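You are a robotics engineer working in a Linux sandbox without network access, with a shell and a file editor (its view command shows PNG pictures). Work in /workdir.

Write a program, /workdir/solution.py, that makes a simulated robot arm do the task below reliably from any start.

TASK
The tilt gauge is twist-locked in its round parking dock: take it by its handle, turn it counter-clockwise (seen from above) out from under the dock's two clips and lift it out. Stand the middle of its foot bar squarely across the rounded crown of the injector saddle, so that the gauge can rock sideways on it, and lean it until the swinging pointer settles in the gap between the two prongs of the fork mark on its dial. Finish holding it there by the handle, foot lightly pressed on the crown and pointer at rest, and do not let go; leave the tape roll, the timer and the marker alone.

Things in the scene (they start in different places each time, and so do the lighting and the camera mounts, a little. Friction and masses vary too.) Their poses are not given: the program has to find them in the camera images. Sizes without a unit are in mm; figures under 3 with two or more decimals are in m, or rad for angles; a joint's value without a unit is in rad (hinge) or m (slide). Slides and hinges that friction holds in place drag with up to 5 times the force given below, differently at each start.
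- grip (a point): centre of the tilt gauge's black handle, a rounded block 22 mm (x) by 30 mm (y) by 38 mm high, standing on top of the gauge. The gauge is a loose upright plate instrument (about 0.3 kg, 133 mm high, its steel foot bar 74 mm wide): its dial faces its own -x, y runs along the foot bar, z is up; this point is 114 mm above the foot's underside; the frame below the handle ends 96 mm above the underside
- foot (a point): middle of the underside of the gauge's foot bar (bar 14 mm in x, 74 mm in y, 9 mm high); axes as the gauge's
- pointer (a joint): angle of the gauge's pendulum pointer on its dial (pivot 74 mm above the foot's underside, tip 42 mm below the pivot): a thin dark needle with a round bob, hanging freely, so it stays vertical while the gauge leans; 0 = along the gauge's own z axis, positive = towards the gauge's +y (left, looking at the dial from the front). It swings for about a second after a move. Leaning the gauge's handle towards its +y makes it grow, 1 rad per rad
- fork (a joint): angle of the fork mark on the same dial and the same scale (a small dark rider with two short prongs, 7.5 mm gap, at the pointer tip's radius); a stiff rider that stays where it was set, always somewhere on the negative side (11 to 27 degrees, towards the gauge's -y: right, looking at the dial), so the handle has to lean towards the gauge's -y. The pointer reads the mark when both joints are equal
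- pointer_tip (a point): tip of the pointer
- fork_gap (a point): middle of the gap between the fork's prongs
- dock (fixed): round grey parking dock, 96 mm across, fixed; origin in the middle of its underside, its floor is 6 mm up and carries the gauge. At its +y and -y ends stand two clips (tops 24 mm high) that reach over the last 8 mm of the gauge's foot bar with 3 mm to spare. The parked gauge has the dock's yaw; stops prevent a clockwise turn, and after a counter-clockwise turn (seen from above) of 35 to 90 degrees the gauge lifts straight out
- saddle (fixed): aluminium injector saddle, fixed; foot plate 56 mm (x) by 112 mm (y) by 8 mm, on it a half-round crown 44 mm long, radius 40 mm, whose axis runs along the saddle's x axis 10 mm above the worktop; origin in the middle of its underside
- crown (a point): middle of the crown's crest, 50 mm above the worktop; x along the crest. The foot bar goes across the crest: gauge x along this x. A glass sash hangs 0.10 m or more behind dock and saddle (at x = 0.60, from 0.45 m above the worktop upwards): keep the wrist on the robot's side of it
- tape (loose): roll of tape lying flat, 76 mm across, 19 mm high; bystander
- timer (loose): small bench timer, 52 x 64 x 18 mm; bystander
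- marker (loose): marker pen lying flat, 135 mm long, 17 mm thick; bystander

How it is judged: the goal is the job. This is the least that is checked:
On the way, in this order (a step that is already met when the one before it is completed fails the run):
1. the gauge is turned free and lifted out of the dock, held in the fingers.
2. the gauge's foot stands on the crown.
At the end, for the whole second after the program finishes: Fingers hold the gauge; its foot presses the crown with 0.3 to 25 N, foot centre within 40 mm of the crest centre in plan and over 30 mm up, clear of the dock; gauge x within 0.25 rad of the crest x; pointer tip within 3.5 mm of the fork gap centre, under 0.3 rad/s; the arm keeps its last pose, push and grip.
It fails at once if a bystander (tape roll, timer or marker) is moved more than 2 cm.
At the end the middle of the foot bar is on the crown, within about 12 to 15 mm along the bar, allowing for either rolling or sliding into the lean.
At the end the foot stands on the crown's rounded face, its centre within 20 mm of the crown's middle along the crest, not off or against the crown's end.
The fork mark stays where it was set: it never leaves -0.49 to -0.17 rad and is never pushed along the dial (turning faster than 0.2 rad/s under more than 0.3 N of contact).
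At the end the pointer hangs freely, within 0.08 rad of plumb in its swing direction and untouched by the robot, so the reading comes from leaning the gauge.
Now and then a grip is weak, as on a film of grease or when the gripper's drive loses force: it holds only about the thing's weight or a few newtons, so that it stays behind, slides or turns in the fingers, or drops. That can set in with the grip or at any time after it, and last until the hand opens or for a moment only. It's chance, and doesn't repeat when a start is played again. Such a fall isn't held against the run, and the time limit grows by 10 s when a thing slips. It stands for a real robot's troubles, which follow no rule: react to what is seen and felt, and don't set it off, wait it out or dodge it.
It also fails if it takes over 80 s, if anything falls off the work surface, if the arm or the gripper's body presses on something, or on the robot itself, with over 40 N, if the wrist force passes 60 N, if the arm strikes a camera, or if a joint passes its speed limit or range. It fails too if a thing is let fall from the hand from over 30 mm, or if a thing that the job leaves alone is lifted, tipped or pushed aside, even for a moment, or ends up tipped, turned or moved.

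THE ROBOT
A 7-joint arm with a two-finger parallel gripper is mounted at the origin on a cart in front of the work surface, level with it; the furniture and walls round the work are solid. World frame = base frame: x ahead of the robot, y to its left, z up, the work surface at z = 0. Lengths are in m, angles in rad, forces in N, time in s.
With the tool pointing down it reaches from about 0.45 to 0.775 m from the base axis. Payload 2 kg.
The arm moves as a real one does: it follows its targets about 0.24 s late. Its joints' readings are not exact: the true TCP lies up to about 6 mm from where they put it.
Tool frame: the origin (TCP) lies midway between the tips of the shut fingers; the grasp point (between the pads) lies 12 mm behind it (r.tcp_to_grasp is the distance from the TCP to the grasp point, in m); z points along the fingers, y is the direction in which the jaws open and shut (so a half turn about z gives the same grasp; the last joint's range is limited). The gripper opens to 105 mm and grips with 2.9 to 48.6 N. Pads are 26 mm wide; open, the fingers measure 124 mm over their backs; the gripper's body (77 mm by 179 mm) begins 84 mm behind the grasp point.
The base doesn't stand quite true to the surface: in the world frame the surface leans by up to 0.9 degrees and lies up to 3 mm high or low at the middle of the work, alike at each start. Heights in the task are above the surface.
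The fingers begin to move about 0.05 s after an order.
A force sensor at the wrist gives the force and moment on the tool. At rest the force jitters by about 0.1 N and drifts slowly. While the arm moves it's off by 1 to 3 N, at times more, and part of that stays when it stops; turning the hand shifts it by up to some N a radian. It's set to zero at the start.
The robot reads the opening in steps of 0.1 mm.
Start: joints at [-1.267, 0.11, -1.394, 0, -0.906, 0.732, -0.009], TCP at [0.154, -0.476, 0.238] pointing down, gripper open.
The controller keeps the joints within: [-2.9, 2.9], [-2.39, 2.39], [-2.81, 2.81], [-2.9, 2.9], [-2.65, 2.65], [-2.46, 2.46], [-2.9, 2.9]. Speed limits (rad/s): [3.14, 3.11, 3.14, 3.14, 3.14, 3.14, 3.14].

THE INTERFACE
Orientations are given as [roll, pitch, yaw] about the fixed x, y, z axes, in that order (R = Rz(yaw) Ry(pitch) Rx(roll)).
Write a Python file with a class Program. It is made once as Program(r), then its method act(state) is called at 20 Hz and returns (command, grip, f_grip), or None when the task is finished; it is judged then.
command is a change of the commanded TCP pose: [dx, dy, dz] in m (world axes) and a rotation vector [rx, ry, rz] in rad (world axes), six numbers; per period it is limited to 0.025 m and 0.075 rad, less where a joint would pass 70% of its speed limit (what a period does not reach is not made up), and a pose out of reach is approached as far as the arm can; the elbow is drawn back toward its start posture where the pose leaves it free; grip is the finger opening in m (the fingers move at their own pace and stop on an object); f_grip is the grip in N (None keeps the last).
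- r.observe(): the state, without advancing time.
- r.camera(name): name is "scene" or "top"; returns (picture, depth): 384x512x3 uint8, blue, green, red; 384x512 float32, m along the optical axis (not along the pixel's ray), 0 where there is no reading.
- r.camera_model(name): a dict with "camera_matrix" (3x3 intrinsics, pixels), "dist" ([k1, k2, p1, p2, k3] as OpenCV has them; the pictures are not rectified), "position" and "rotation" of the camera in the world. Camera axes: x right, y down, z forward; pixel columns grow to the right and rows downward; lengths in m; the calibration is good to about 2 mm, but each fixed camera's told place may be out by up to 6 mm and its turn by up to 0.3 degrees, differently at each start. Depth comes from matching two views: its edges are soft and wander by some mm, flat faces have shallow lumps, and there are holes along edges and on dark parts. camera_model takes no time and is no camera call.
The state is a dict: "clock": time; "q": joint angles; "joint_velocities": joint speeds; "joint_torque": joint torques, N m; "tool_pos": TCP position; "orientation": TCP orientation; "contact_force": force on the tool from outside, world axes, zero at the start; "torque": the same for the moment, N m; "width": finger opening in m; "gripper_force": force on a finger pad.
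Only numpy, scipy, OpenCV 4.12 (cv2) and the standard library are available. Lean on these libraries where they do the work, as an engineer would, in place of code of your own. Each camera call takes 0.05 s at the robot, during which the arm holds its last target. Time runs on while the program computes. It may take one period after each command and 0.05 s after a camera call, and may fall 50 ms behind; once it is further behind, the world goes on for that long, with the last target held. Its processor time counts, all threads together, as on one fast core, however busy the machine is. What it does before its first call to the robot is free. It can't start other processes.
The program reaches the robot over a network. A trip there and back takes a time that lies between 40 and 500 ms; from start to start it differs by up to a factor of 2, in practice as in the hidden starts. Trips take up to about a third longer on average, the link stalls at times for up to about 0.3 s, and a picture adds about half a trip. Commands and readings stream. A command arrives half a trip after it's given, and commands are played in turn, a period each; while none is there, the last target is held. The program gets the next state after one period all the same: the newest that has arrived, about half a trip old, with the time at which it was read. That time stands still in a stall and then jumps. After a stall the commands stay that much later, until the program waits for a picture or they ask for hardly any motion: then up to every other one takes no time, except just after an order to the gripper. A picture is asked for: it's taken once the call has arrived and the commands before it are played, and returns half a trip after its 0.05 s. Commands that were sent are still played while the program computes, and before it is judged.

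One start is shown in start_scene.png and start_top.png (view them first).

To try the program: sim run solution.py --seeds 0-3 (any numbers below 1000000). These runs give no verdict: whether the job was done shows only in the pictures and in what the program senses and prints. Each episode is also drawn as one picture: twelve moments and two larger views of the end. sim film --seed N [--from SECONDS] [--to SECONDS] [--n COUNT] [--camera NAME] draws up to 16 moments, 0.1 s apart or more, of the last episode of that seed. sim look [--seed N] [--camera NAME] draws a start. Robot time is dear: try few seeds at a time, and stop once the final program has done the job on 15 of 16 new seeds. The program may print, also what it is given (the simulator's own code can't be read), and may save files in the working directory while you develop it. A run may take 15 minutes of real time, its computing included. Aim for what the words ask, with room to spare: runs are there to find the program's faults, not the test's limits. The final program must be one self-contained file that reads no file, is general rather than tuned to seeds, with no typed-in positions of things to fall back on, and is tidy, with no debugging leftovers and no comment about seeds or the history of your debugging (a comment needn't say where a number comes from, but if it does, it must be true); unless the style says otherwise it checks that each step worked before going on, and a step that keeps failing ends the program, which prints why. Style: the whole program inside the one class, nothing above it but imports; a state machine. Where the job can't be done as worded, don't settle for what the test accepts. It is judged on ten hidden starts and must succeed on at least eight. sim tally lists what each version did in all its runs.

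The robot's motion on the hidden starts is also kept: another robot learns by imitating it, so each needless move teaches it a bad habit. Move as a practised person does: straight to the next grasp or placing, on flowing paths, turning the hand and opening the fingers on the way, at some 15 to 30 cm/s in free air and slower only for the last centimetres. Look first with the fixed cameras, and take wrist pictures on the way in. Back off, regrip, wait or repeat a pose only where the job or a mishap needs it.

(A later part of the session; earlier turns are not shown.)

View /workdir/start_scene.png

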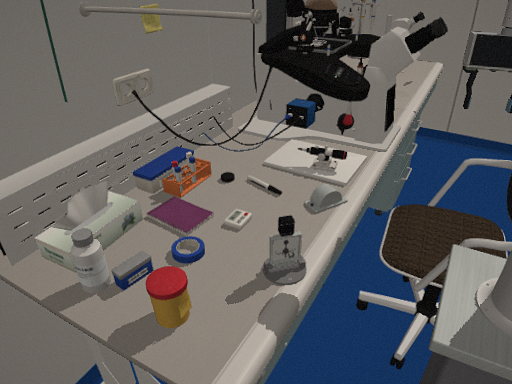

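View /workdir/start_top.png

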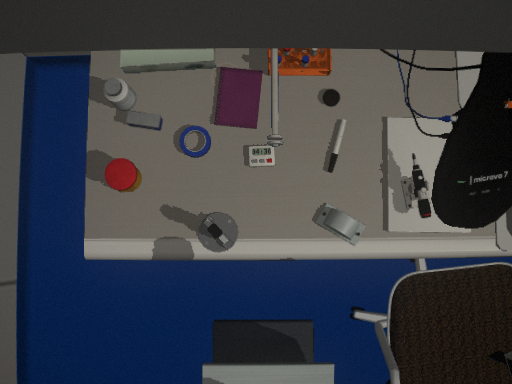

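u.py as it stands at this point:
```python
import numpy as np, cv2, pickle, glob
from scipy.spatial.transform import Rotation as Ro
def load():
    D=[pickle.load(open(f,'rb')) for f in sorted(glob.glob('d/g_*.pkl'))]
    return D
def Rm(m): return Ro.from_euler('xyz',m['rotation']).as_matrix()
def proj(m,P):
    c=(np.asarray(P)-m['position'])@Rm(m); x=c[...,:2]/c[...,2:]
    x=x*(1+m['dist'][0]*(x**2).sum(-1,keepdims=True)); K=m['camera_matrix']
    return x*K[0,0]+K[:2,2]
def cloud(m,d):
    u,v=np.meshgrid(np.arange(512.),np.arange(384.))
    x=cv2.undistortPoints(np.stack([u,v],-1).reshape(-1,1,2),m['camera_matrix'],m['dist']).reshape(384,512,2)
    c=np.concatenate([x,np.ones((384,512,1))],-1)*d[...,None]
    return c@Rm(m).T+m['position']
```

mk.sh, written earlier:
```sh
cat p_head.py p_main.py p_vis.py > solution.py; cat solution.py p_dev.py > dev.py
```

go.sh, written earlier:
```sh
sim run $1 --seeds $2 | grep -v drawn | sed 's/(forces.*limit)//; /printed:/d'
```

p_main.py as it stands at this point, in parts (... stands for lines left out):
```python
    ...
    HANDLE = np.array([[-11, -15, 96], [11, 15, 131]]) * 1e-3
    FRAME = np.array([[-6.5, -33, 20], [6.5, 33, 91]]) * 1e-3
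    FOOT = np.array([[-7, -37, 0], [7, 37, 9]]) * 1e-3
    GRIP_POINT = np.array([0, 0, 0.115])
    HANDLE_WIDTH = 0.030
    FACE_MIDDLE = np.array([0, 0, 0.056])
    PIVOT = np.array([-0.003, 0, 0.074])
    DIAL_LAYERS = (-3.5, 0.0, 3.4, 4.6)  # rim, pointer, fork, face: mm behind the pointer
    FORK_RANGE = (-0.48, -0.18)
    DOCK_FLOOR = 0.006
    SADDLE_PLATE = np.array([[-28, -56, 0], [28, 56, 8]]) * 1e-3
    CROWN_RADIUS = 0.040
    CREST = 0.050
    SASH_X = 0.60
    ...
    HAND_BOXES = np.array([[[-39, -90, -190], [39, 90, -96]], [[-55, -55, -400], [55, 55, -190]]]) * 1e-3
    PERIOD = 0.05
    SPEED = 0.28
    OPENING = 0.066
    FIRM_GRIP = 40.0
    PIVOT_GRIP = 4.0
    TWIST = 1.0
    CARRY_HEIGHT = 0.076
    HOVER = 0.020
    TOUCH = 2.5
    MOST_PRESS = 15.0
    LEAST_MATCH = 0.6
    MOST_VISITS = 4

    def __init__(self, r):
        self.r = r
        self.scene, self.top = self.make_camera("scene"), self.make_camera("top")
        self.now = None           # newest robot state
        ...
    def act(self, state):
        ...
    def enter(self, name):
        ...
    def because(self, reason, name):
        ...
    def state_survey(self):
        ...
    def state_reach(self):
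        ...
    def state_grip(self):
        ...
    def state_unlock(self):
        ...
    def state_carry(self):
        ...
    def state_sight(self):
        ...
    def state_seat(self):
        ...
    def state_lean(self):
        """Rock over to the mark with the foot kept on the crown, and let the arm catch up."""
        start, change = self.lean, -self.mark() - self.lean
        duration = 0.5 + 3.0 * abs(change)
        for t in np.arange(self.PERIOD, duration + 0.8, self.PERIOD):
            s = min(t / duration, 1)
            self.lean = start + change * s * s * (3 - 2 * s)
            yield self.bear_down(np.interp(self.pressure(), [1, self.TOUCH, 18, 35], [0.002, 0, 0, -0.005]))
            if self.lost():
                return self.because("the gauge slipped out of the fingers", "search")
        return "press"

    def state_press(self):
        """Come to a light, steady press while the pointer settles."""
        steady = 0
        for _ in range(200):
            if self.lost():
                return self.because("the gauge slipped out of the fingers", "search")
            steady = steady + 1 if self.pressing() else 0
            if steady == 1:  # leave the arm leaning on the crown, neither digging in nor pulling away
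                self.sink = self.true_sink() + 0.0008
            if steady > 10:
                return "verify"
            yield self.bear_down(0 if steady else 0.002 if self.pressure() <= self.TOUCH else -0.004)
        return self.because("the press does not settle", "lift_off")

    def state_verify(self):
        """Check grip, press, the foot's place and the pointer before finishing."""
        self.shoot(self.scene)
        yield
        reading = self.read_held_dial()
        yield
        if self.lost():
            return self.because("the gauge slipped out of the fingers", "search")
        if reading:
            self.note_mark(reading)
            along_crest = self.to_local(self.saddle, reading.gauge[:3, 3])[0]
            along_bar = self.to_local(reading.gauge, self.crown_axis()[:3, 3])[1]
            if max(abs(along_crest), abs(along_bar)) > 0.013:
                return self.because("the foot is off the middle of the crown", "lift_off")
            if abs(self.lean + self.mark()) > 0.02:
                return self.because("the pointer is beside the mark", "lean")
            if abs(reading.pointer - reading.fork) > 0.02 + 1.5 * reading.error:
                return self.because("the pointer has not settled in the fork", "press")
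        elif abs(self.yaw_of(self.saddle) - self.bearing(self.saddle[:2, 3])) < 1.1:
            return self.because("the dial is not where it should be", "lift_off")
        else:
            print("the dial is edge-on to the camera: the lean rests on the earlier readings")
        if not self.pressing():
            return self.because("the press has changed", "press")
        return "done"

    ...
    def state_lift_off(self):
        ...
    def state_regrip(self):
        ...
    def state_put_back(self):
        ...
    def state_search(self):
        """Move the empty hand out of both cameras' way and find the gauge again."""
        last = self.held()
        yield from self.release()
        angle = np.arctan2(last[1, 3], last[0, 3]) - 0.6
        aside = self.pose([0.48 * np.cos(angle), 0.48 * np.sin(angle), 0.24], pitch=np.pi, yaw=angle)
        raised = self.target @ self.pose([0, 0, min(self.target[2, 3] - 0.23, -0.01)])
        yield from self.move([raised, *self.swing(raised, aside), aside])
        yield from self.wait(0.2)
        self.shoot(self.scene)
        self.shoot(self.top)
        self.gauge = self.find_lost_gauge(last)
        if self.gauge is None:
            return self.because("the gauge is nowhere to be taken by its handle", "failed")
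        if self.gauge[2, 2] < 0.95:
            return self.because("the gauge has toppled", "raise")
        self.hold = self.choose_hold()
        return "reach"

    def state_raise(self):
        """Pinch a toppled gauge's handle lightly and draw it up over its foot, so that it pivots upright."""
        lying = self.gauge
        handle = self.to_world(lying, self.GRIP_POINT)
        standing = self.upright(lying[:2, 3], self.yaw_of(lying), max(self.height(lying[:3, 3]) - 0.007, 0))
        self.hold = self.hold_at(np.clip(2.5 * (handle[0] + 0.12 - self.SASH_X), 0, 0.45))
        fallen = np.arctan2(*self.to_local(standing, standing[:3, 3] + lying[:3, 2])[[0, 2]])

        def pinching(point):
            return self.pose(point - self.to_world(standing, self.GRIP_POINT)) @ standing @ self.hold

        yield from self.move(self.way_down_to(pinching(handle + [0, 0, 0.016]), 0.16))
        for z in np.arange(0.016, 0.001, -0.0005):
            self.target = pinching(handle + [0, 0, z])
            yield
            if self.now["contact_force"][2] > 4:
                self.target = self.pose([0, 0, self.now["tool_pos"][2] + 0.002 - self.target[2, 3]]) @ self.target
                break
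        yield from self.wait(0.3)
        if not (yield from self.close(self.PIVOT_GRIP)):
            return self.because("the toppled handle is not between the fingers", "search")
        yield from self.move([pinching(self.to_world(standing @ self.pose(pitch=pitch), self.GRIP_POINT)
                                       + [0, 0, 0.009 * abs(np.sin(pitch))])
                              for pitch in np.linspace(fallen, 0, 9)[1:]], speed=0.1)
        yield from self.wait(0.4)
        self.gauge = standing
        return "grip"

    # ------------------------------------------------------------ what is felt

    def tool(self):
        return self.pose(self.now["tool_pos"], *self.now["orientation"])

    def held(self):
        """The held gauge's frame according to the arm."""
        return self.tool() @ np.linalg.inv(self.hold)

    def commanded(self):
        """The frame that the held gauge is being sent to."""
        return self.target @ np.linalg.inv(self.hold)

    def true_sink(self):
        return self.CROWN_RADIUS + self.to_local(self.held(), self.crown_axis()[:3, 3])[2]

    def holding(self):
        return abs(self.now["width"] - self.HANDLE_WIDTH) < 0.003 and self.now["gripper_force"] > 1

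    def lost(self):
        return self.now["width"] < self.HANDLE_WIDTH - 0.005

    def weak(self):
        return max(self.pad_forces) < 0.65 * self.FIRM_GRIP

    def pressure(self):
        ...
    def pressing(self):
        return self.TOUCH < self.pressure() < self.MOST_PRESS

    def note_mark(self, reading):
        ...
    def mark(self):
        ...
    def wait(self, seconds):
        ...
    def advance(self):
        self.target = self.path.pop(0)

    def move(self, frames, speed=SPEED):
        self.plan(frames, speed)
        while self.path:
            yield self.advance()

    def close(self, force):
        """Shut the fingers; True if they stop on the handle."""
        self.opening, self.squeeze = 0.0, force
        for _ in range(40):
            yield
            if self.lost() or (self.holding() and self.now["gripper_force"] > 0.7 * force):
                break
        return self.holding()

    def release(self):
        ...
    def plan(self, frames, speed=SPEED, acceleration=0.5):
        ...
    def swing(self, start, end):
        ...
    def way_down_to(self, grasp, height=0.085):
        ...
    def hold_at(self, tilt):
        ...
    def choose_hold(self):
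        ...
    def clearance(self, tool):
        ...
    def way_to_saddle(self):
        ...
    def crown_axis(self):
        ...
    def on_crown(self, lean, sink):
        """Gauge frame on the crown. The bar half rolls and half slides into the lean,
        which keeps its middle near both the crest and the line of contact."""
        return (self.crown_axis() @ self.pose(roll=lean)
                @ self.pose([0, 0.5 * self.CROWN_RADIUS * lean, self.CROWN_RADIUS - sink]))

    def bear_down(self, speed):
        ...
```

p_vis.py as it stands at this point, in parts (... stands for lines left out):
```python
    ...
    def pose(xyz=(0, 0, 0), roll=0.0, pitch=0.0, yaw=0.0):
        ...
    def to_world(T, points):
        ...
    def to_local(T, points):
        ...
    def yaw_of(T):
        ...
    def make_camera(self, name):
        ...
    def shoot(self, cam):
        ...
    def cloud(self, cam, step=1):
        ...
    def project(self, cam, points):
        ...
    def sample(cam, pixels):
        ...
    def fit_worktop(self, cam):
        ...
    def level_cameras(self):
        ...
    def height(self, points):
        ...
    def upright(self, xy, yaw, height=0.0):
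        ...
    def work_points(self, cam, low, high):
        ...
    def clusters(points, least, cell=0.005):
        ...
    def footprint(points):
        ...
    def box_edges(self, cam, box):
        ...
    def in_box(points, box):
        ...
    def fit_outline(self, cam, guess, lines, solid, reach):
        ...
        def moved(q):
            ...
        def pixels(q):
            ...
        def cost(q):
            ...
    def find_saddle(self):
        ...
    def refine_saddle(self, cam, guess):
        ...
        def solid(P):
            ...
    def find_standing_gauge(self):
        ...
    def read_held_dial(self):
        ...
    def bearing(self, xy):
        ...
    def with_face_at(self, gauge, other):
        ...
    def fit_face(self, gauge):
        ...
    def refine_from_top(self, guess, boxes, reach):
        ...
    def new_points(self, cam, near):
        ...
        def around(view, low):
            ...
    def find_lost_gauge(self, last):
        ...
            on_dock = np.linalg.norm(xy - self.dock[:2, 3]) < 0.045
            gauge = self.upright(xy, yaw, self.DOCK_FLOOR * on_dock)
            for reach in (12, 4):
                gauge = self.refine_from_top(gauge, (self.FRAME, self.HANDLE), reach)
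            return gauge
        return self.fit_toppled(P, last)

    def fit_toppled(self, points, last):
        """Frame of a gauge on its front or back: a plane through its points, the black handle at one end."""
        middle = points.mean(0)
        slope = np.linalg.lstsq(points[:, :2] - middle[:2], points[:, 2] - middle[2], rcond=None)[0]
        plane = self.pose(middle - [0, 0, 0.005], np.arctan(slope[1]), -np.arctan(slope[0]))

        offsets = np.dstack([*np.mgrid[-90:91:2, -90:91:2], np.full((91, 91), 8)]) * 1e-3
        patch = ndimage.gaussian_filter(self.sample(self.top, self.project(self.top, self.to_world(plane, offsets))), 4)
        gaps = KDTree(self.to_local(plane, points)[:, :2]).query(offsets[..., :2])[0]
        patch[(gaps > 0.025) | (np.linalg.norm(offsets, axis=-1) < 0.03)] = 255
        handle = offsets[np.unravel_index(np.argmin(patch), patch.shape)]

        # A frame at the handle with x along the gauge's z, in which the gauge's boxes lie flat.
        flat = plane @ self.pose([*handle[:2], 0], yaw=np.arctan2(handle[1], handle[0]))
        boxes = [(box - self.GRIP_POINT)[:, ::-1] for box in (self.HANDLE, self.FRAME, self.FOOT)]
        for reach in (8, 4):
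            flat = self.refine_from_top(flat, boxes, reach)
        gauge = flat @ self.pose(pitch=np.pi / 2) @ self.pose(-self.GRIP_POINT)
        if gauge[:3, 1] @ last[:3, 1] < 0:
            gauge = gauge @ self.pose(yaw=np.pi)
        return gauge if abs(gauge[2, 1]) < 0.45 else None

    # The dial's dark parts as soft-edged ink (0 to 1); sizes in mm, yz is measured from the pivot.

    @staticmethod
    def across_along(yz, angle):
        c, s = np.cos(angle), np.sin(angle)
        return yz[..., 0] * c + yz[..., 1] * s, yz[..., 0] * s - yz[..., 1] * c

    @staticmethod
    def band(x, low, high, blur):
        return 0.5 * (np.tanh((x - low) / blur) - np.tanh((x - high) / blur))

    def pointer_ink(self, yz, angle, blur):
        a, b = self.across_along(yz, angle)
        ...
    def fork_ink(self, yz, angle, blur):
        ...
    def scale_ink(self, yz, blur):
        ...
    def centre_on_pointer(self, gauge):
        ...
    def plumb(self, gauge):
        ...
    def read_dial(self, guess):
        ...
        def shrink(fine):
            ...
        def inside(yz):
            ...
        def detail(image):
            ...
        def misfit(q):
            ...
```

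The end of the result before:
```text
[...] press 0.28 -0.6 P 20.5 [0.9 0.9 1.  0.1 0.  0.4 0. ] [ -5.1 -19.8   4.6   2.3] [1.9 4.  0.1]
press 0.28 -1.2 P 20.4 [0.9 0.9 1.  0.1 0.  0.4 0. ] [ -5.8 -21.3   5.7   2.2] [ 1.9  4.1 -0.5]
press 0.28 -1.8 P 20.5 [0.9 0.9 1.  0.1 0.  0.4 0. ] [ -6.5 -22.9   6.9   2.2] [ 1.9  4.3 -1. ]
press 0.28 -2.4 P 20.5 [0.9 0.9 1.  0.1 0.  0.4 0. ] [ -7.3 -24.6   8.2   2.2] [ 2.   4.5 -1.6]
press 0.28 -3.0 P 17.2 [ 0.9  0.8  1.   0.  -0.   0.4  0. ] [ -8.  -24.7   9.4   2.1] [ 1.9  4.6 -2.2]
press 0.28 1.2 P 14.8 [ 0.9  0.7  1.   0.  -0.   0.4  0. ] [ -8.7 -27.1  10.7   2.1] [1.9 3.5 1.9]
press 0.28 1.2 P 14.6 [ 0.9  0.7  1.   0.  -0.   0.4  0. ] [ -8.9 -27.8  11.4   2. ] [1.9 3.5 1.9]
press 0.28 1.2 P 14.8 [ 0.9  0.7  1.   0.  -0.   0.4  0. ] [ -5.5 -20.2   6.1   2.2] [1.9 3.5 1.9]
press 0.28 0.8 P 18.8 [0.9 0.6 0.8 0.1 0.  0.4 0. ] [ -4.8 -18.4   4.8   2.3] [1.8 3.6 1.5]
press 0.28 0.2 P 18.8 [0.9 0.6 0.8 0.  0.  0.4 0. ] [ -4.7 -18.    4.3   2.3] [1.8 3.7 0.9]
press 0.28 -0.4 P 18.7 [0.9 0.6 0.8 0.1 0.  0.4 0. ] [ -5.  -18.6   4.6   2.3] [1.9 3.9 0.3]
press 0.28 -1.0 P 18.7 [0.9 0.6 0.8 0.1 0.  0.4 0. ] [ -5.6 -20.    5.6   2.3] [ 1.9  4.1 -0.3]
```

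```bash
cd /workdir; python3 - <<'E'
s=open('p_main.py').read()
a=s.index("            steady = steady + 1 if self.pressing()"); b=s.index('        return self.because("the press does not settle"')
s=s[:a]+'''            # The joints stick, so aim well inside the accepted band and then keep still.
            good = self.pressing() if steady else self.TOUCH < self.pressure() < self.LIGHT_PRESS
            steady = steady + 1 if good else 0
            if steady > 10:
                return "verify"
            yield self.bear_down(0 if good else 0.002 if self.pressure() <= self.TOUCH else -0.002)
'''+s[b:]
s=s.replace("    MOST_PRESS = 15.0\n","    LIGHT_PRESS = 14.0\n    ACCEPTED_PRESS = (2.0, 17.0)\n").replace("return self.TOUCH < self.pressure() < self.MOST_PRESS","return self.ACCEPTED_PRESS[0] < self.pressure() < self.ACCEPTED_PRESS[1]")
s=s.replace("[1, self.TOUCH, 18, 35], [0.002, 0, 0, -0.005]","[1, 4, 11, 26], [0.003, 0, 0, -0.004]")
s=s.replace("if max(abs(along_crest), abs(along_bar)) > 0.013:","if abs(along_crest) > 0.012 or not -0.014 < along_bar < 0.007:")
s=s.replace("0.5 * self.CROWN_RADIUS * lean","0.45 * self.CROWN_RADIUS * lean").replace("half rolls and half slides","partly rolls and partly slides")
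open('p_main.py','w').write(s)
E
cat > p_inj.py <<'E'

Dev = Program
class Program(Dev):
    fired=None
    def act(s,st):
        h=s.height(s.commanded()[:3,3]) if s.hold is not None else 0
        far=np.linalg.norm(s.commanded()[:2,3]-s.dock[:2,3]) if s.hold is not None else 0
        if s.fired is None:
            if MODE=='weak_twist' and s.tag=='unlock' and s.yaw_of(s.commanded())-s.yaw_of(s.dock)>.35: s.fired=0
            if MODE=='weak_lift' and s.tag=='carry' and far>.03: s.fired=0
            if MODE=='stay' and s.tag=='carry': s.fired=0
            if MODE=='drop' and s.tag=='carry' and far>.12: s.fired=0
            if MODE=='weak_crown' and s.tag=='seat': s.fired=0
        if s.fired==0 and s.opening>0: s.fired=1
        on=s.fired==0
        if on and MODE=='stay' and st['width']>.033 and s.height(s.held()[:3,3])>.035: st=dict(st,width=.01)
        if on and MODE=='drop' and st['width']>.031: st=dict(st,width=.01)
        o=super().act(st)
        if o is None or not on: return o
        if MODE in('stay','drop'): return o[0],.034,o[2]
        return o[0],o[1],3.5 if MODE=='weak_crown' else 12
E
cat >> mk.sh <<'E'
for m in weak_twist weak_lift stay drop weak_crown; do (cat dev.py; echo "MODE='$m'"; cat p_inj.py) > inj_$m.py; done
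E
sh mk.sh; sh go.sh inj_weak_twist.py 7; sh go.sh inj_weak_lift.py 14; sh go.sh inj_stay.py 16;  sh go.sh inj_weak_crown.py 8; sh go.sh inj_drop.py 4,12
```

```text
seed 7: ran (16.41 s, 0.31 s of it while the program computed)
  peaks : {'wrist_N': 18.63, 'joint_speed': 0.39}
    dock [ 0.475 -0.077] -0.82 saddle [0.482 0.245] -0.11 tilt 0.00 mark -0.351+-0.014
    5.3 s: the grip has gone weak -> regrip
    dock [ 0.475 -0.077] -0.10 saddle [0.482 0.245] -0.11 tilt 0.00 mark -0.351+-0.014
    sight fork -0.343+-0.023 ptr 0.002 plumb 0.002 match 0.88 off [0.1 0.8 0.3] pitch -0.00 axis in gauge [  0.3   0.6 -61.2]
    verify fork -0.345+-0.035 ptr -0.338 plumb -0.348 match 0.88 off [0.2 0.2 0.1] pitch 0.00 axis in gauge [ -0.6  -8.4 -40.5]
    id 768259 reach 0.0, grip 4.0, unlock 4.5, regrip 5.3, grip 6.4, unlock 6.9, carry 7.5, sight 10.0, seat 10.4, lean 11.7, press 14.0, verify 14.5, done 14.9
    press min 3.6 max 21.5 end 10.0 sink -2.4 gripmin 40.0 track 2.7 q [ 0.12  0.11 -1.66  0.36 -0.81  0.5   0.15]
    min clearance 0.060 carry
1 run
seed 14: ran (14.57 s, 0.23 s of it while the program computed)
  peaks : {'wrist_N': 17.22, 'joint_speed': 0.39}
    dock [ 0.483 -0.117] -0.43 saddle [0.487 0.163] -0.15 tilt 0.00 mark -0.259+-0.026
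    sight fork -0.261+-0.023 ptr 0.003 plumb 0.001 match 0.91 off [ 0.3  3.7 -0.3] pitch -0.00 axis in gauge [ -0.5  -2.8 -60.7]
    verify fork -0.281+-0.036 ptr -0.248 plumb -0.260 match 0.91 off [-0.7  1.7  0.6] pitch -0.00 axis in gauge [ -1.2  -6.3 -40.8]
    id 317496 reach 0.0, grip 3.9, unlock 4.5, carry 5.6, sight 8.1, seat 8.6, lean 10.1, press 12.1, verify 12.6, done 13.1
    press min 3.4 max 21.5 end 8.7 sink -1.4 gripmin 12.0 track 2.1 q [ 0.03  0.1  -1.64  0.27 -0.83  0.54  0.14]
    min clearance 0.048 carry
1 run
seed 16: ran (21.87 s, 0.31 s of it while the program computed)
  peaks : {'wrist_N': 9.26, 'joint_speed': 0.39}
    dock [ 0.481 -0.196] -0.74 saddle [0.48  0.168] -0.09 tilt 0.00 mark -0.274+-0.017
    5.9 s: the gauge slipped out of the fingers -> search
    lost at [ 0.482 -0.196  0.041] 0.25 found (array([ 0.48 , -0.199,  0.002]), array([ 0.01, -0.  ,  1.  ]), array([-0.15,  0.99,  0.  ]))
    dock [ 0.48  -0.199] 0.15 saddle [0.48  0.168] -0.09 tilt 0.00 mark -0.274+-0.017
    sight fork -0.280+-0.023 ptr 0.001 plumb 0.001 match 0.91 off [ 3.9 -1.3 -0.3] pitch 0.00 axis in gauge [ -3.9   2.7 -60.5]
    verify fork -0.274+-0.041 ptr -0.268 plumb -0.276 match 0.89 off [ 0.4 -1.   2.2] pitch -0.00 axis in gauge [ -0.6  -6.9 -40.2]
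    id 495424 reach 0.0, grip 3.5, unlock 4.0, carry 5.2, search 5.9, reach 8.6, grip 11.9, unlock 12.4, carry 12.9, sight 15.5, seat 15.9, lean 17.4, press 19.5, verify 20.0, done 20.4
    press min 3.5 max 12.5 end 9.6 sink -0.2 gripmin 0.0 track 3.7 q [ 0.04  0.1  -1.66  0.28 -0.84  0.54  0.07]
    min clearance 0.027 reach
1 run
seed 8: ran (18.07 s, 0.17 s of it while the program computed)
  peaks : {'wrist_N': 19.02, 'joint_speed': 0.43}
    dock [0.479 0.256] -0.47 saddle [ 0.49  -0.147] -0.36 tilt 0.10 mark -0.418+-0.015
    sight fork -0.420+-0.026 ptr 0.016 plumb -0.000 match 0.93 off [-2.2 -1.4  0.9] pitch 0.00 axis in gauge [  2.3   1.2 -61.6]
    verify fork -0.416+-0.035 ptr -0.380 plumb -0.418 match 0.94 off [-1.3  2.   2.5] pitch -0.00 axis in gauge [ -0.4  -8.5 -41.7]
    id 78874 reach 0.0, grip 5.3, unlock 5.9, carry 7.0, sight 9.9, seat 10.4, lean 11.6, press 14.1, verify 16.0, done 16.5
    press min -0.9 max 10.1 end 9.2 sink 3.3 gripmin 3.1 track 2.8 q [-0.73  0.2  -1.59  0.43 -0.84  0.59 -0.43]
    min clearance 0.026 reach
1 run
seed 4: ran (42.87 s, 0.53 s of it while the program computed)
  peaks : {'wrist_N': 8.24, 'joint_speed': 0.42}
    dock [0.488 0.183] -0.91 saddle [ 0.48  -0.145] -0.48 tilt 0.00 mark -0.255+-0.009
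    8.3 s: the gauge slipped out of the fingers -> search
    lost at [0.491 0.09  0.078] -0.07 found (array([0.482, 0.041, 0.033]), array([-0.01, -1.  , -0.05]), array([ 0.99, -0.02,  0.16]))
    10.2 s: the gauge has toppled -> raise
    15.9 s: the toppled handle is not between the fingers -> search
    lost at [ 0.479 -0.074 -0.085] -1.59 found (array([0.48 , 0.039, 0.034]), array([ 0.03, -1.  , -0.06]), array([0.95, 0.01, 0.31]))
    18.5 s: the gauge has toppled -> raise
    24.3 s: the toppled handle is not between the fingers -> search
    lost at [ 0.482 -0.075 -0.086] -1.56 found (array([0.483, 0.042, 0.034]), array([-0.03, -1.  , -0.07]), array([ 1.  , -0.03,  0.05]))
    27.0 s: the gauge has toppled -> raise
    32.8 s: the toppled handle is not between the fingers -> search
    lost at [ 0.479 -0.073 -0.087] -1.60 found (array([0.483, 0.043, 0.034]), array([-0.04, -1.  , -0.06]), array([ 0.99, -0.03, -0.11]))
    35.5 s: the gauge has toppled -> raise
    41.3 s: the toppled handle is not between the fingers -> search
    41.3 s: step 'search' has been tried 4 times -> failed
    id 370594 reach 0.0, grip 5.1, unlock 5.7, carry 6.8, search 8.3, raise 10.2, search 15.9, raise 18.5, search 24.3, raise 27.0, search 32.8, raise 35.5, search 41.3, failed 41.3
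    press min 0.0 max 0.0 end 0.0 sink 0.0 gripmin 0.0 track 0.7 q [-0.16  0.27 -1.74  0.   -0.73  0.42  1.44]
    min clearance 0.033 reach
seed 12: ran (47.91 s, 0.57 s of it while the program computed)
  peaks : {'wrist_N': 37.31, 'joint_speed': 0.39}
    dock [ 0.476 -0.165] -0.83 saddle [0.473 0.254] -0.54 tilt 0.00 mark -0.412+-0.016
    6.9 s: the gauge slipped out of the fingers -> search
    lost at [ 0.481 -0.067  0.08 ] 0.00 found (array([ 0.487, -0.047,  0.037]), array([-0.1 , -0.99, -0.05]), array([-0.97,  0.08,  0.23]))
    9.7 s: the gauge has toppled -> raise
    16.1 s: the toppled handle is not between the fingers -> search
    lost at [ 0.476 -0.162 -0.082] 1.49 found (array([ 0.489, -0.046,  0.04 ]), array([-0.11, -0.99, -0.08]), array([-0.99,  0.11, -0.08]))
    19.6 s: the gauge has toppled -> raise
    26.1 s: the toppled handle is not between the fingers -> search
    lost at [ 0.476 -0.16  -0.081] 1.46 found (array([ 0.487, -0.046,  0.04 ]), array([-0.08, -0.99, -0.08]), array([-1.  ,  0.08,  0.03]))
    29.6 s: the gauge has toppled -> raise
    36.3 s: the toppled handle is not between the fingers -> search
    lost at [ 0.477 -0.161 -0.082] 1.49 found (array([ 0.485, -0.046,  0.041]), array([-0.08, -1.  , -0.05]), array([-0.95,  0.07,  0.29]))
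    39.8 s: the gauge has toppled -> raise
    46.4 s: the toppled handle is not between the fingers -> search
    46.4 s: step 'search' has been tried 4 times -> failed
    id 182966 reach 0.0, grip 3.8, unlock 4.3, carry 5.5, search 6.9, raise 9.7, search 16.1, raise 19.6, search 26.1, raise 29.6, search 36.3, raise 39.8, search 46.4, failed 46.4
    press min 0.0 max 0.0 end 0.0 sink 0.0 gripmin 7.6 track 1.0 q [-0.33  0.3  -1.69 -0.   -0.73  0.44 -1.84]
    min clearance 0.039 raise
2 run
```

```bash
cd /workdir; cat > v7.py <<'E'
from u import *
import sys
rows=[]
for i in sys.argv[1:]:
    d=pickle.load(open('d/x_%s.pkl'%i,'rb')); P=[p for p in d['pics'] if p[0]=='search'][:2]
    rows.append(cv2.resize(np.hstack([P[0][2][170:300,210:380],P[1][2][150:280,180:380]*1.4]),None,fx=4,fy=4,interpolation=cv2.INTER_CUBIC))
cv2.imwrite('a.png',np.clip(np.vstack(rows),0,255).astype('u1'))
E
python3 v7.py 370594 182966; cp d/x_370594.pkl d/side1.pkl; cp d/x_182966.pkl d/side2.pkl
```

View /workdir/a.png

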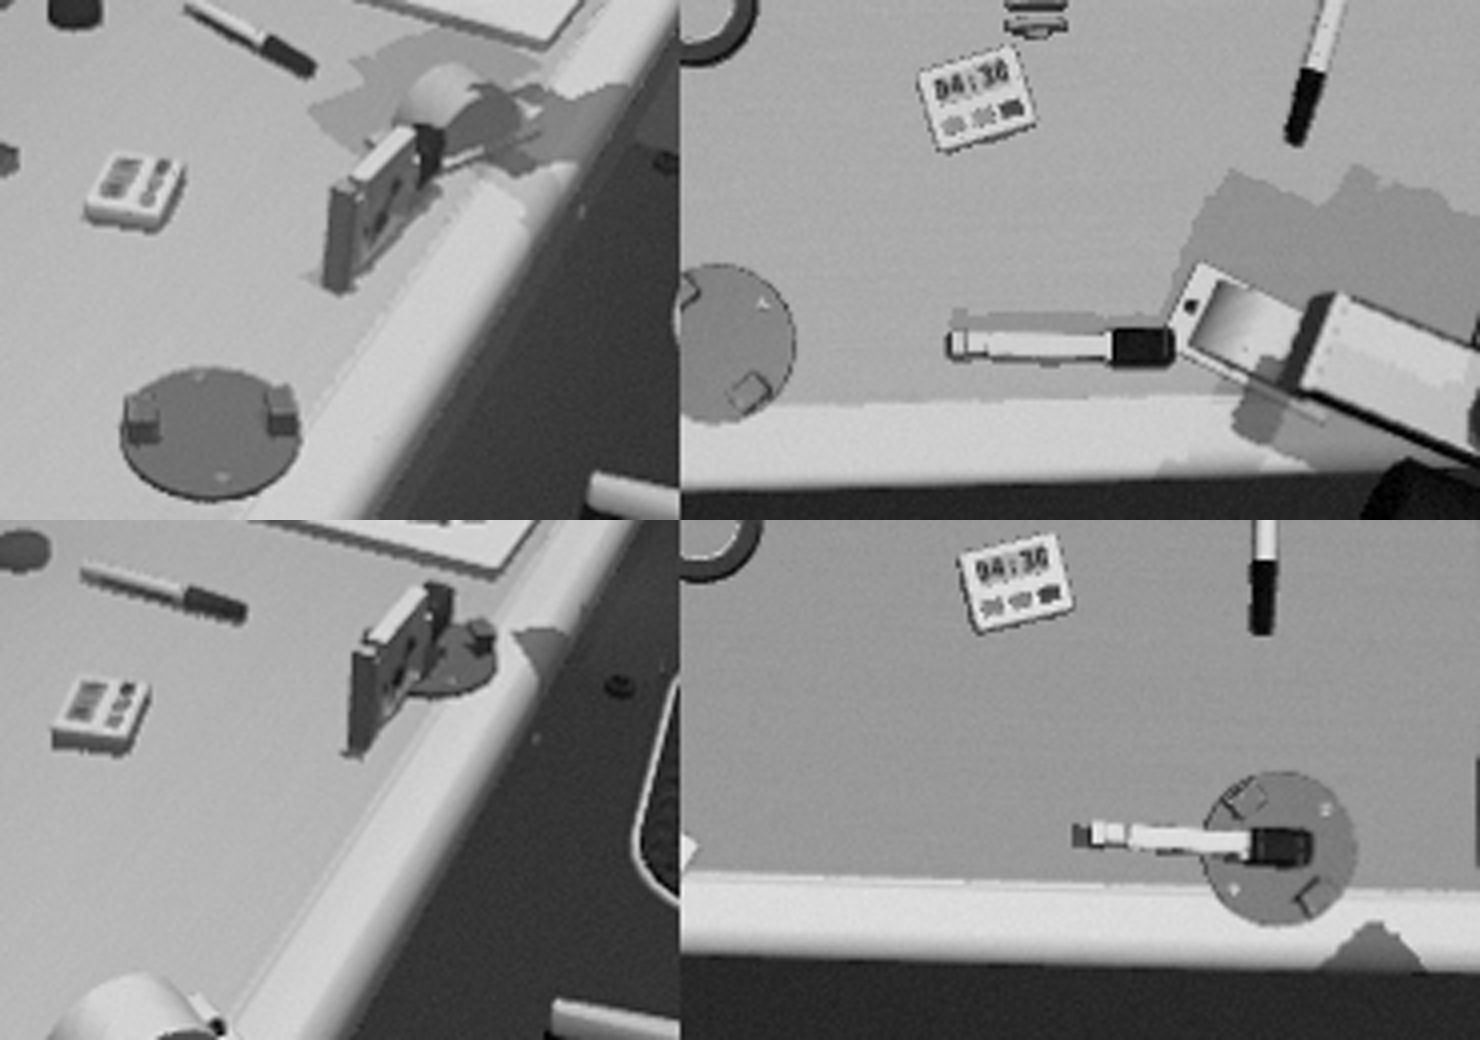

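```bash
cd /workdir; python3 - <<'E'
s=open('p_vis.py').read()
a=s.index("    def fit_toppled"); b=s.index("    # The dial's dark parts")
s=s[:a]+'''    def fit_toppled(self, points, last):
        """Frame of a gauge lying flat or on its narrow side: the black handle marks one end of its points."""
        middle = points.mean(0)
        normal = np.linalg.eigh(np.cov(points.T))[1][:, 0]
        on_side = abs(normal[2]) < 0.4
        if on_side:
            plane = self.upright(middle[:2], 0, np.percentile(self.height(points), 98) - 0.03)
        else:
            plane = self.pose(middle - [0, 0, 0.005], *np.arctan(np.array([-normal[1], normal[0]]) / normal[2]))

        offsets = np.dstack([*np.mgrid[-90:91:2, -90:91:2], np.full((91, 91), 8)]) * 1e-3
        patch = self.sample(self.top, self.project(self.top, self.to_world(plane, offsets)))
        patch = ndimage.gaussian_filter(patch, 4)
        gaps = KDTree(self.to_local(plane, points)[:, :2]).query(offsets[..., :2])[0]
        patch[(gaps > 0.025) | (np.linalg.norm(offsets, axis=-1) < 0.025)] = 255
        handle = offsets[np.unravel_index(np.argmin(patch), patch.shape)]

        # Fit the outline in a frame at the handle whose x runs along the gauge and whose z points up.
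        flat = plane @ self.pose([*handle[:2], 0], yaw=np.arctan2(handle[1], handle[0]))
        lying = self.pose(pitch=np.pi / 2) @ self.pose(-self.GRIP_POINT, yaw=on_side * np.pi / 2)
        boxes = [np.sort(self.to_world(lying, box), axis=0) for box in (self.HANDLE, self.FRAME, self.FOOT)]
        for reach in (8, 4):
            flat = self.refine_from_top(flat, boxes, reach)
        gauge = flat @ lying
        hinge = 0 if on_side else 1  # the axis it fell about keeps its direction
        if gauge[:3, hinge] @ last[:3, hinge] < 0:
            gauge = gauge @ self.pose(yaw=np.pi)
        return gauge if abs(gauge[2, hinge]) < 0.45 else None

'''+s[b:]
open('p_vis.py','w').write(s)
s=open('p_main.py').read()
a=s.index("    def state_raise"); b=s.index("    # ------------------------------------------------------------ what is felt")
s=s[:a]+'''    def state_raise(self):
        """Pinch a toppled gauge's handle lightly and draw it up over its foot, so that it pivots upright."""
        lying = self.gauge
        on_side = abs(lying[2, 1]) > 0.7
        hinge, other = (0, 1) if on_side else (1, 0)
        edge = self.to_world(lying, -np.sign(lying[2, other]) * self.FOOT[1, other] * np.eye(3)[other])
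        turn = lying[:3, hinge] * np.arctan2(np.cross(lying[:3, 2], [0, 0, 1]) @ lying[:3, hinge], lying[2, 2])
        stages = [self.pose(edge, *Rotation.from_rotvec(s * turn).as_euler("xyz")) @ self.pose(-edge) @ lying
                  for s in np.linspace(0, 1, 9)]
        arc = [self.to_world(stage, self.GRIP_POINT) for stage in stages]
        yaw = self.yaw_of(stages[-1])
        if on_side:
            yaw -= np.copysign(np.pi / 2, yaw - np.arctan2(edge[1], edge[0]))
        tilt = np.clip(2.5 * (arc[0][0] + 0.12 - self.SASH_X), 0, 0.45) * np.cos(yaw)
        hand = self.pose(yaw=yaw) @ self.pose(-self.GRIP_POINT) @ self.hold_at(tilt)

        pinch = self.pose(arc[0] + [0, 0, max(0.016 - self.height(arc[0]), 0)]) @ hand
        self.hold = np.linalg.inv(lying) @ pinch
        yield from self.move(self.way_down_to(self.pose([0, 0, 0.012]) @ pinch, 0.15))
        for z in np.linspace(0.012, 0, 20):
            self.target = self.pose([0, 0, z]) @ pinch
            yield
            if self.now["contact_force"][2] > 5:
                self.target = self.pose([0, 0, self.now["tool_pos"][2] + 0.002 - pinch[2, 3]]) @ pinch
                break
        yield from self.wait(0.2)
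        if not (yield from self.close(self.PIVOT_GRIP, 2 * self.HANDLE[1, hinge])):
            return self.because("the toppled handle is not between the fingers", "search")
        yield from self.move([self.pose(point) @ hand for point in arc[1:]], speed=0.12)
        yield from self.wait(0.5)
        self.gauge = self.upright(stages[-1][:2, 3], self.yaw_of(stages[-1]), self.height(edge))
        self.hold = np.linalg.inv(self.gauge) @ self.target
        return "search" if on_side else "grip"

'''+s[b:]
s=s.replace('''    def holding(self):
        return abs(self.now["width"] - self.HANDLE_WIDTH)''','''    def holding(self, width=HANDLE_WIDTH):
        return abs(self.now["width"] - width)''').replace('''    def lost(self):
        return self.now["width"] < self.HANDLE_WIDTH''','''    def lost(self, width=HANDLE_WIDTH):
        return self.now["width"] < width''').replace("def close(self, force):","def close(self, force, width=HANDLE_WIDTH):").replace('''            if self.lost() or (self.holding() and self.now["gripper_force"] > 0.7 * force):
                break
        return self.holding()''','''            if self.lost(width) or (self.holding(width) and self.now["gripper_force"] > 0.7 * force):
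                break
        return self.holding(width)''')
s=s.replace("last[0, 3]) - 0.6","last[0, 3]) - 0.75")
open('p_main.py','w').write(s)
s=open('p_inj.py').read()
s=s.replace("far>.03: s.fired=0","h>.02: s.fired=0")
open('p_inj.py','w').write(s)
E
sh mk.sh; sh go.sh inj_weak_lift.py 14; sh go.sh inj_drop.py 4,12,6,9
```

```text
seed 14: ran (22.75 s, 0.33 s of it while the program computed)
  peaks : {'wrist_N': 18.54, 'joint_speed': 0.39}
    dock [ 0.483 -0.117] -0.43 saddle [0.487 0.163] -0.15 tilt 0.00 mark -0.259+-0.026
    6.1 s: the grip has gone weak -> put_back
    6.4 s: the gauge slipped out of the fingers -> search
    lost at [ 0.485 -0.117  0.046] 0.57 found (array([ 0.488, -0.12 ,  0.006]), array([ 0.01, -0.  ,  1.  ]), array([-0.5 ,  0.86,  0.01]))
    dock [ 0.488 -0.12 ] 0.53 saddle [0.487 0.163] -0.15 tilt 0.00 mark -0.259+-0.026
    sight fork -0.265+-0.023 ptr 0.017 plumb 0.000 match 0.89 off [-1.8  4.  -0.3] pitch -0.00 axis in gauge [  1.1  -3.5 -61.1]
    verify fork -0.259+-0.037 ptr -0.230 plumb -0.263 match 0.89 off [ 0.8 -0.   0.2] pitch -0.00 axis in gauge [ -2.4  -4.6 -40.6]
    id 317496 reach 0.0, grip 4.0, unlock 4.5, carry 5.7, put_back 6.1, search 6.4, reach 9.2, grip 13.0, unlock 13.5, carry 13.8, sight 16.4, seat 16.8, lean 18.2, press 20.3, verify 20.8, done 21.2
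    press min 2.6 max 22.2 end 8.8 sink -1.6 gripmin 12.0 track 2.0 q [ 0.03  0.1  -1.64  0.27 -0.83  0.54  0.13]
    min clearance 0.046 carry
1 run
seed 4: ran (47.31 s, 0.47 s of it while the program computed)
  peaks : {'wrist_N': 14.67, 'joint_speed': 0.39}
    dock [0.488 0.183] -0.91 saddle [ 0.48  -0.145] -0.48 tilt 0.00 mark -0.255+-0.009
    8.3 s: the gauge slipped out of the fingers -> search
    lost at [0.491 0.09  0.078] -0.07 found (array([0.482, 0.04 , 0.035]), array([-0.05, -1.  , -0.  ]), array([ 0.01, -0.  ,  1.  ]))
    10.5 s: the gauge has toppled -> raise
    lost at [0.483 0.075 0.002] -0.05 found (array([0.486, 0.102, 0.036]), array([-0.02, -1.  , -0.  ]), array([ 0.01, -0.  ,  1.  ]))
    21.9 s: the gauge has toppled -> raise
    lost at [0.488 0.138 0.004] -0.02 found (array([0.494, 0.157, 0.003]), array([ 0.01, -0.  ,  1.  ]), array([0.02, 1.  , 0.  ]))
    dock [0.494 0.157] -0.02 saddle [ 0.48  -0.145] -0.48 tilt 0.00 mark -0.255+-0.009
    sight fork -0.266+-0.025 ptr -0.010 plumb -0.000 match 0.93 off [-2.8  1.2  0.5] pitch -0.00 axis in gauge [  1.8  -1.5 -61.9]
    verify fork -0.275+-0.030 ptr -0.246 plumb -0.256 match 0.95 off [ 0.1 -1.7  0.2] pitch 0.00 axis in gauge [ -0.2  -2.8 -41.3]
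    id 370594 reach 0.0, grip 5.1, unlock 5.7, carry 6.8, search 8.3, raise 10.5, search 18.7, raise 21.9, search 30.2, reach 33.3, grip 37.0, unlock 37.5, carry 37.7, sight 40.1, seat 40.6, lean 41.8, press 43.8, verify 45.2, done 45.7
    press min -0.8 max 18.6 end 11.1 sink 1.1 gripmin 0.0 track 2.2 q [-0.58  0.17 -1.56  0.25 -0.85  0.6  -0.13]
    min clearance 0.033 reach
seed 12: ran (34.38 s, 0.41 s of it while the program computed)
  peaks : {'wrist_N': 18.69, 'joint_speed': 0.39}
    dock [ 0.476 -0.165] -0.83 saddle [0.473 0.254] -0.54 tilt 0.00 mark -0.412+-0.016
    6.9 s: the gauge slipped out of the fingers -> search
    lost at [ 0.481 -0.067  0.08 ] 0.00 found (array([ 0.481, -0.046,  0.041]), array([-0.05, -1.  , -0.  ]), array([ 0.01, -0.  ,  1.  ]))
    10.0 s: the gauge has toppled -> raise
    lost at [ 0.484 -0.01   0.008] -0.05 found (array([ 0.491,  0.023, -0.   ]), array([ 0.01, -0.  ,  1.  ]), array([0.06, 1.  , 0.  ]))
    dock [0.491 0.023] -0.06 saddle [0.473 0.254] -0.54 tilt 0.00 mark -0.412+-0.016
    sight fork -0.391+-0.014 ptr -0.007 plumb 0.001 match 0.92 off [-2.1  3.  -1.3] pitch 0.00 axis in gauge [  1.6  -1.8 -59.4]
    verify fork -0.389+-0.023 ptr -0.410 plumb -0.401 match 0.93 off [ 1.9 -0.3 -0.6] pitch -0.00 axis in gauge [ -3.8  -7.  -38.8]
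    id 182966 reach 0.0, grip 3.8, unlock 4.3, carry 5.5, search 6.9, raise 10.0, search 17.3, reach 19.9, grip 23.5, unlock 24.0, carry 24.2, sight 26.3, seat 26.8, lean 28.2, press 30.7, verify 32.3, done 32.8
    press min -0.9 max 23.3 end 16.3 sink 2.7 gripmin 7.6 track 2.6 q [ 0.17 -0.12 -1.91  0.34 -0.78  0.34  0.59]
    min clearance 0.047 carry
seed 6: ran (25.91 s, 0.24 s of it while the program computed)
  peaks : {'wrist_N': 10.55, 'joint_speed': 0.39}
    dock [0.484 0.153] -0.72 saddle [ 0.494 -0.113] -0.39 tilt 0.00 mark -0.202+-0.013
    8.1 s: the gauge slipped out of the fingers -> search
    lost at [0.494 0.056 0.083] 0.01 found (array([0.516, 0.022, 0.005]), array([ 0.77, -0.64,  0.04]), array([0.64, 0.77, 0.01]))
    10.3 s: the gauge has toppled -> raise
    sight fork -0.261+-0.022 ptr -0.069 plumb 0.000 match 0.94 off [-47.4  -2.2   5. ] pitch 0.44 axis in gauge [ 71.3   2.1 -39.1]
    verify fork -0.269+-0.032 ptr -0.269 plumb -0.215 match 0.91 off [ 1.4  0.  -2.7] pitch 0.00 axis in gauge [ -3.7  -3.3 -41.8]
    id 731515 reach 0.0, grip 4.9, unlock 5.5, carry 6.7, search 8.1, raise 10.3, grip 17.6, unlock 17.9, carry 18.1, sight 19.8, seat 20.3, lean 21.4, press 23.3, verify 23.8, done 24.4
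    press min 5.1 max 13.1 end 8.0 sink -2.5 gripmin 39.8 track 2.5 q [-0.49 -0.44 -2.27  0.38 -0.63  0.02 -0.24]
    min clearance 0.016 raise
seed 9: ran (40.08 s, 0.61 s of it while the program computed)
  peaks : {'wrist_N': 8.94, 'joint_speed': 0.39}
    dock [ 0.487 -0.07 ] -0.48 saddle [0.49 0.15] -0.04 tilt 0.00 mark -0.239+-0.023
    7.2 s: the gauge slipped out of the fingers -> search
    lost at [0.49  0.023 0.082] 0.16 found (array([ 0.5  , -0.005,  0.015]), array([-0.98, -0.18,  0.02]), array([-0.18,  0.98, -0.08]))
    10.2 s: the gauge has toppled -> raise
    15.1 s: the toppled handle is not between the fingers -> search
    lost at [ 0.5   -0.005  0.015] 0.18 found (array([0.499, 0.01 , 0.013]), array([-0.98, -0.21,  0.02]), array([-0.21,  0.98, -0.07]))
    17.9 s: the gauge has toppled -> raise
    23.0 s: the toppled handle is not between the fingers -> search
    lost at [0.499 0.01  0.014] 0.21 found (array([ 0.5  , -0.001,  0.012]), array([-1.  ,  0.06,  0.02]), array([ 0.06,  1.  , -0.05]))
    25.8 s: the gauge has toppled -> raise
    30.8 s: the toppled handle is not between the fingers -> search
    lost at [ 0.5   -0.001  0.013] -0.06 found (array([0.498, 0.003, 0.012]), array([-1.  ,  0.01,  0.02]), array([ 0.01,  1.  , -0.04]))
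    33.5 s: the gauge has toppled -> raise
    38.6 s: the toppled handle is not between the fingers -> search
    38.6 s: step 'search' has been tried 4 times -> failed
    id 275002 reach 0.0, grip 4.1, unlock 4.7, carry 5.8, search 7.2, raise 10.2, search 15.1, raise 17.9, search 23.0, raise 25.8, search 30.8, raise 33.5, search 38.6, failed 38.6
    press min 0.0 max 0.0 end 0.0 sink 0.0 gripmin 39.9 track 0.7 q [ 0.    0.02 -2.04  0.   -0.76  0.31  0.01]
    min clearance 0.045 search
4 run
```

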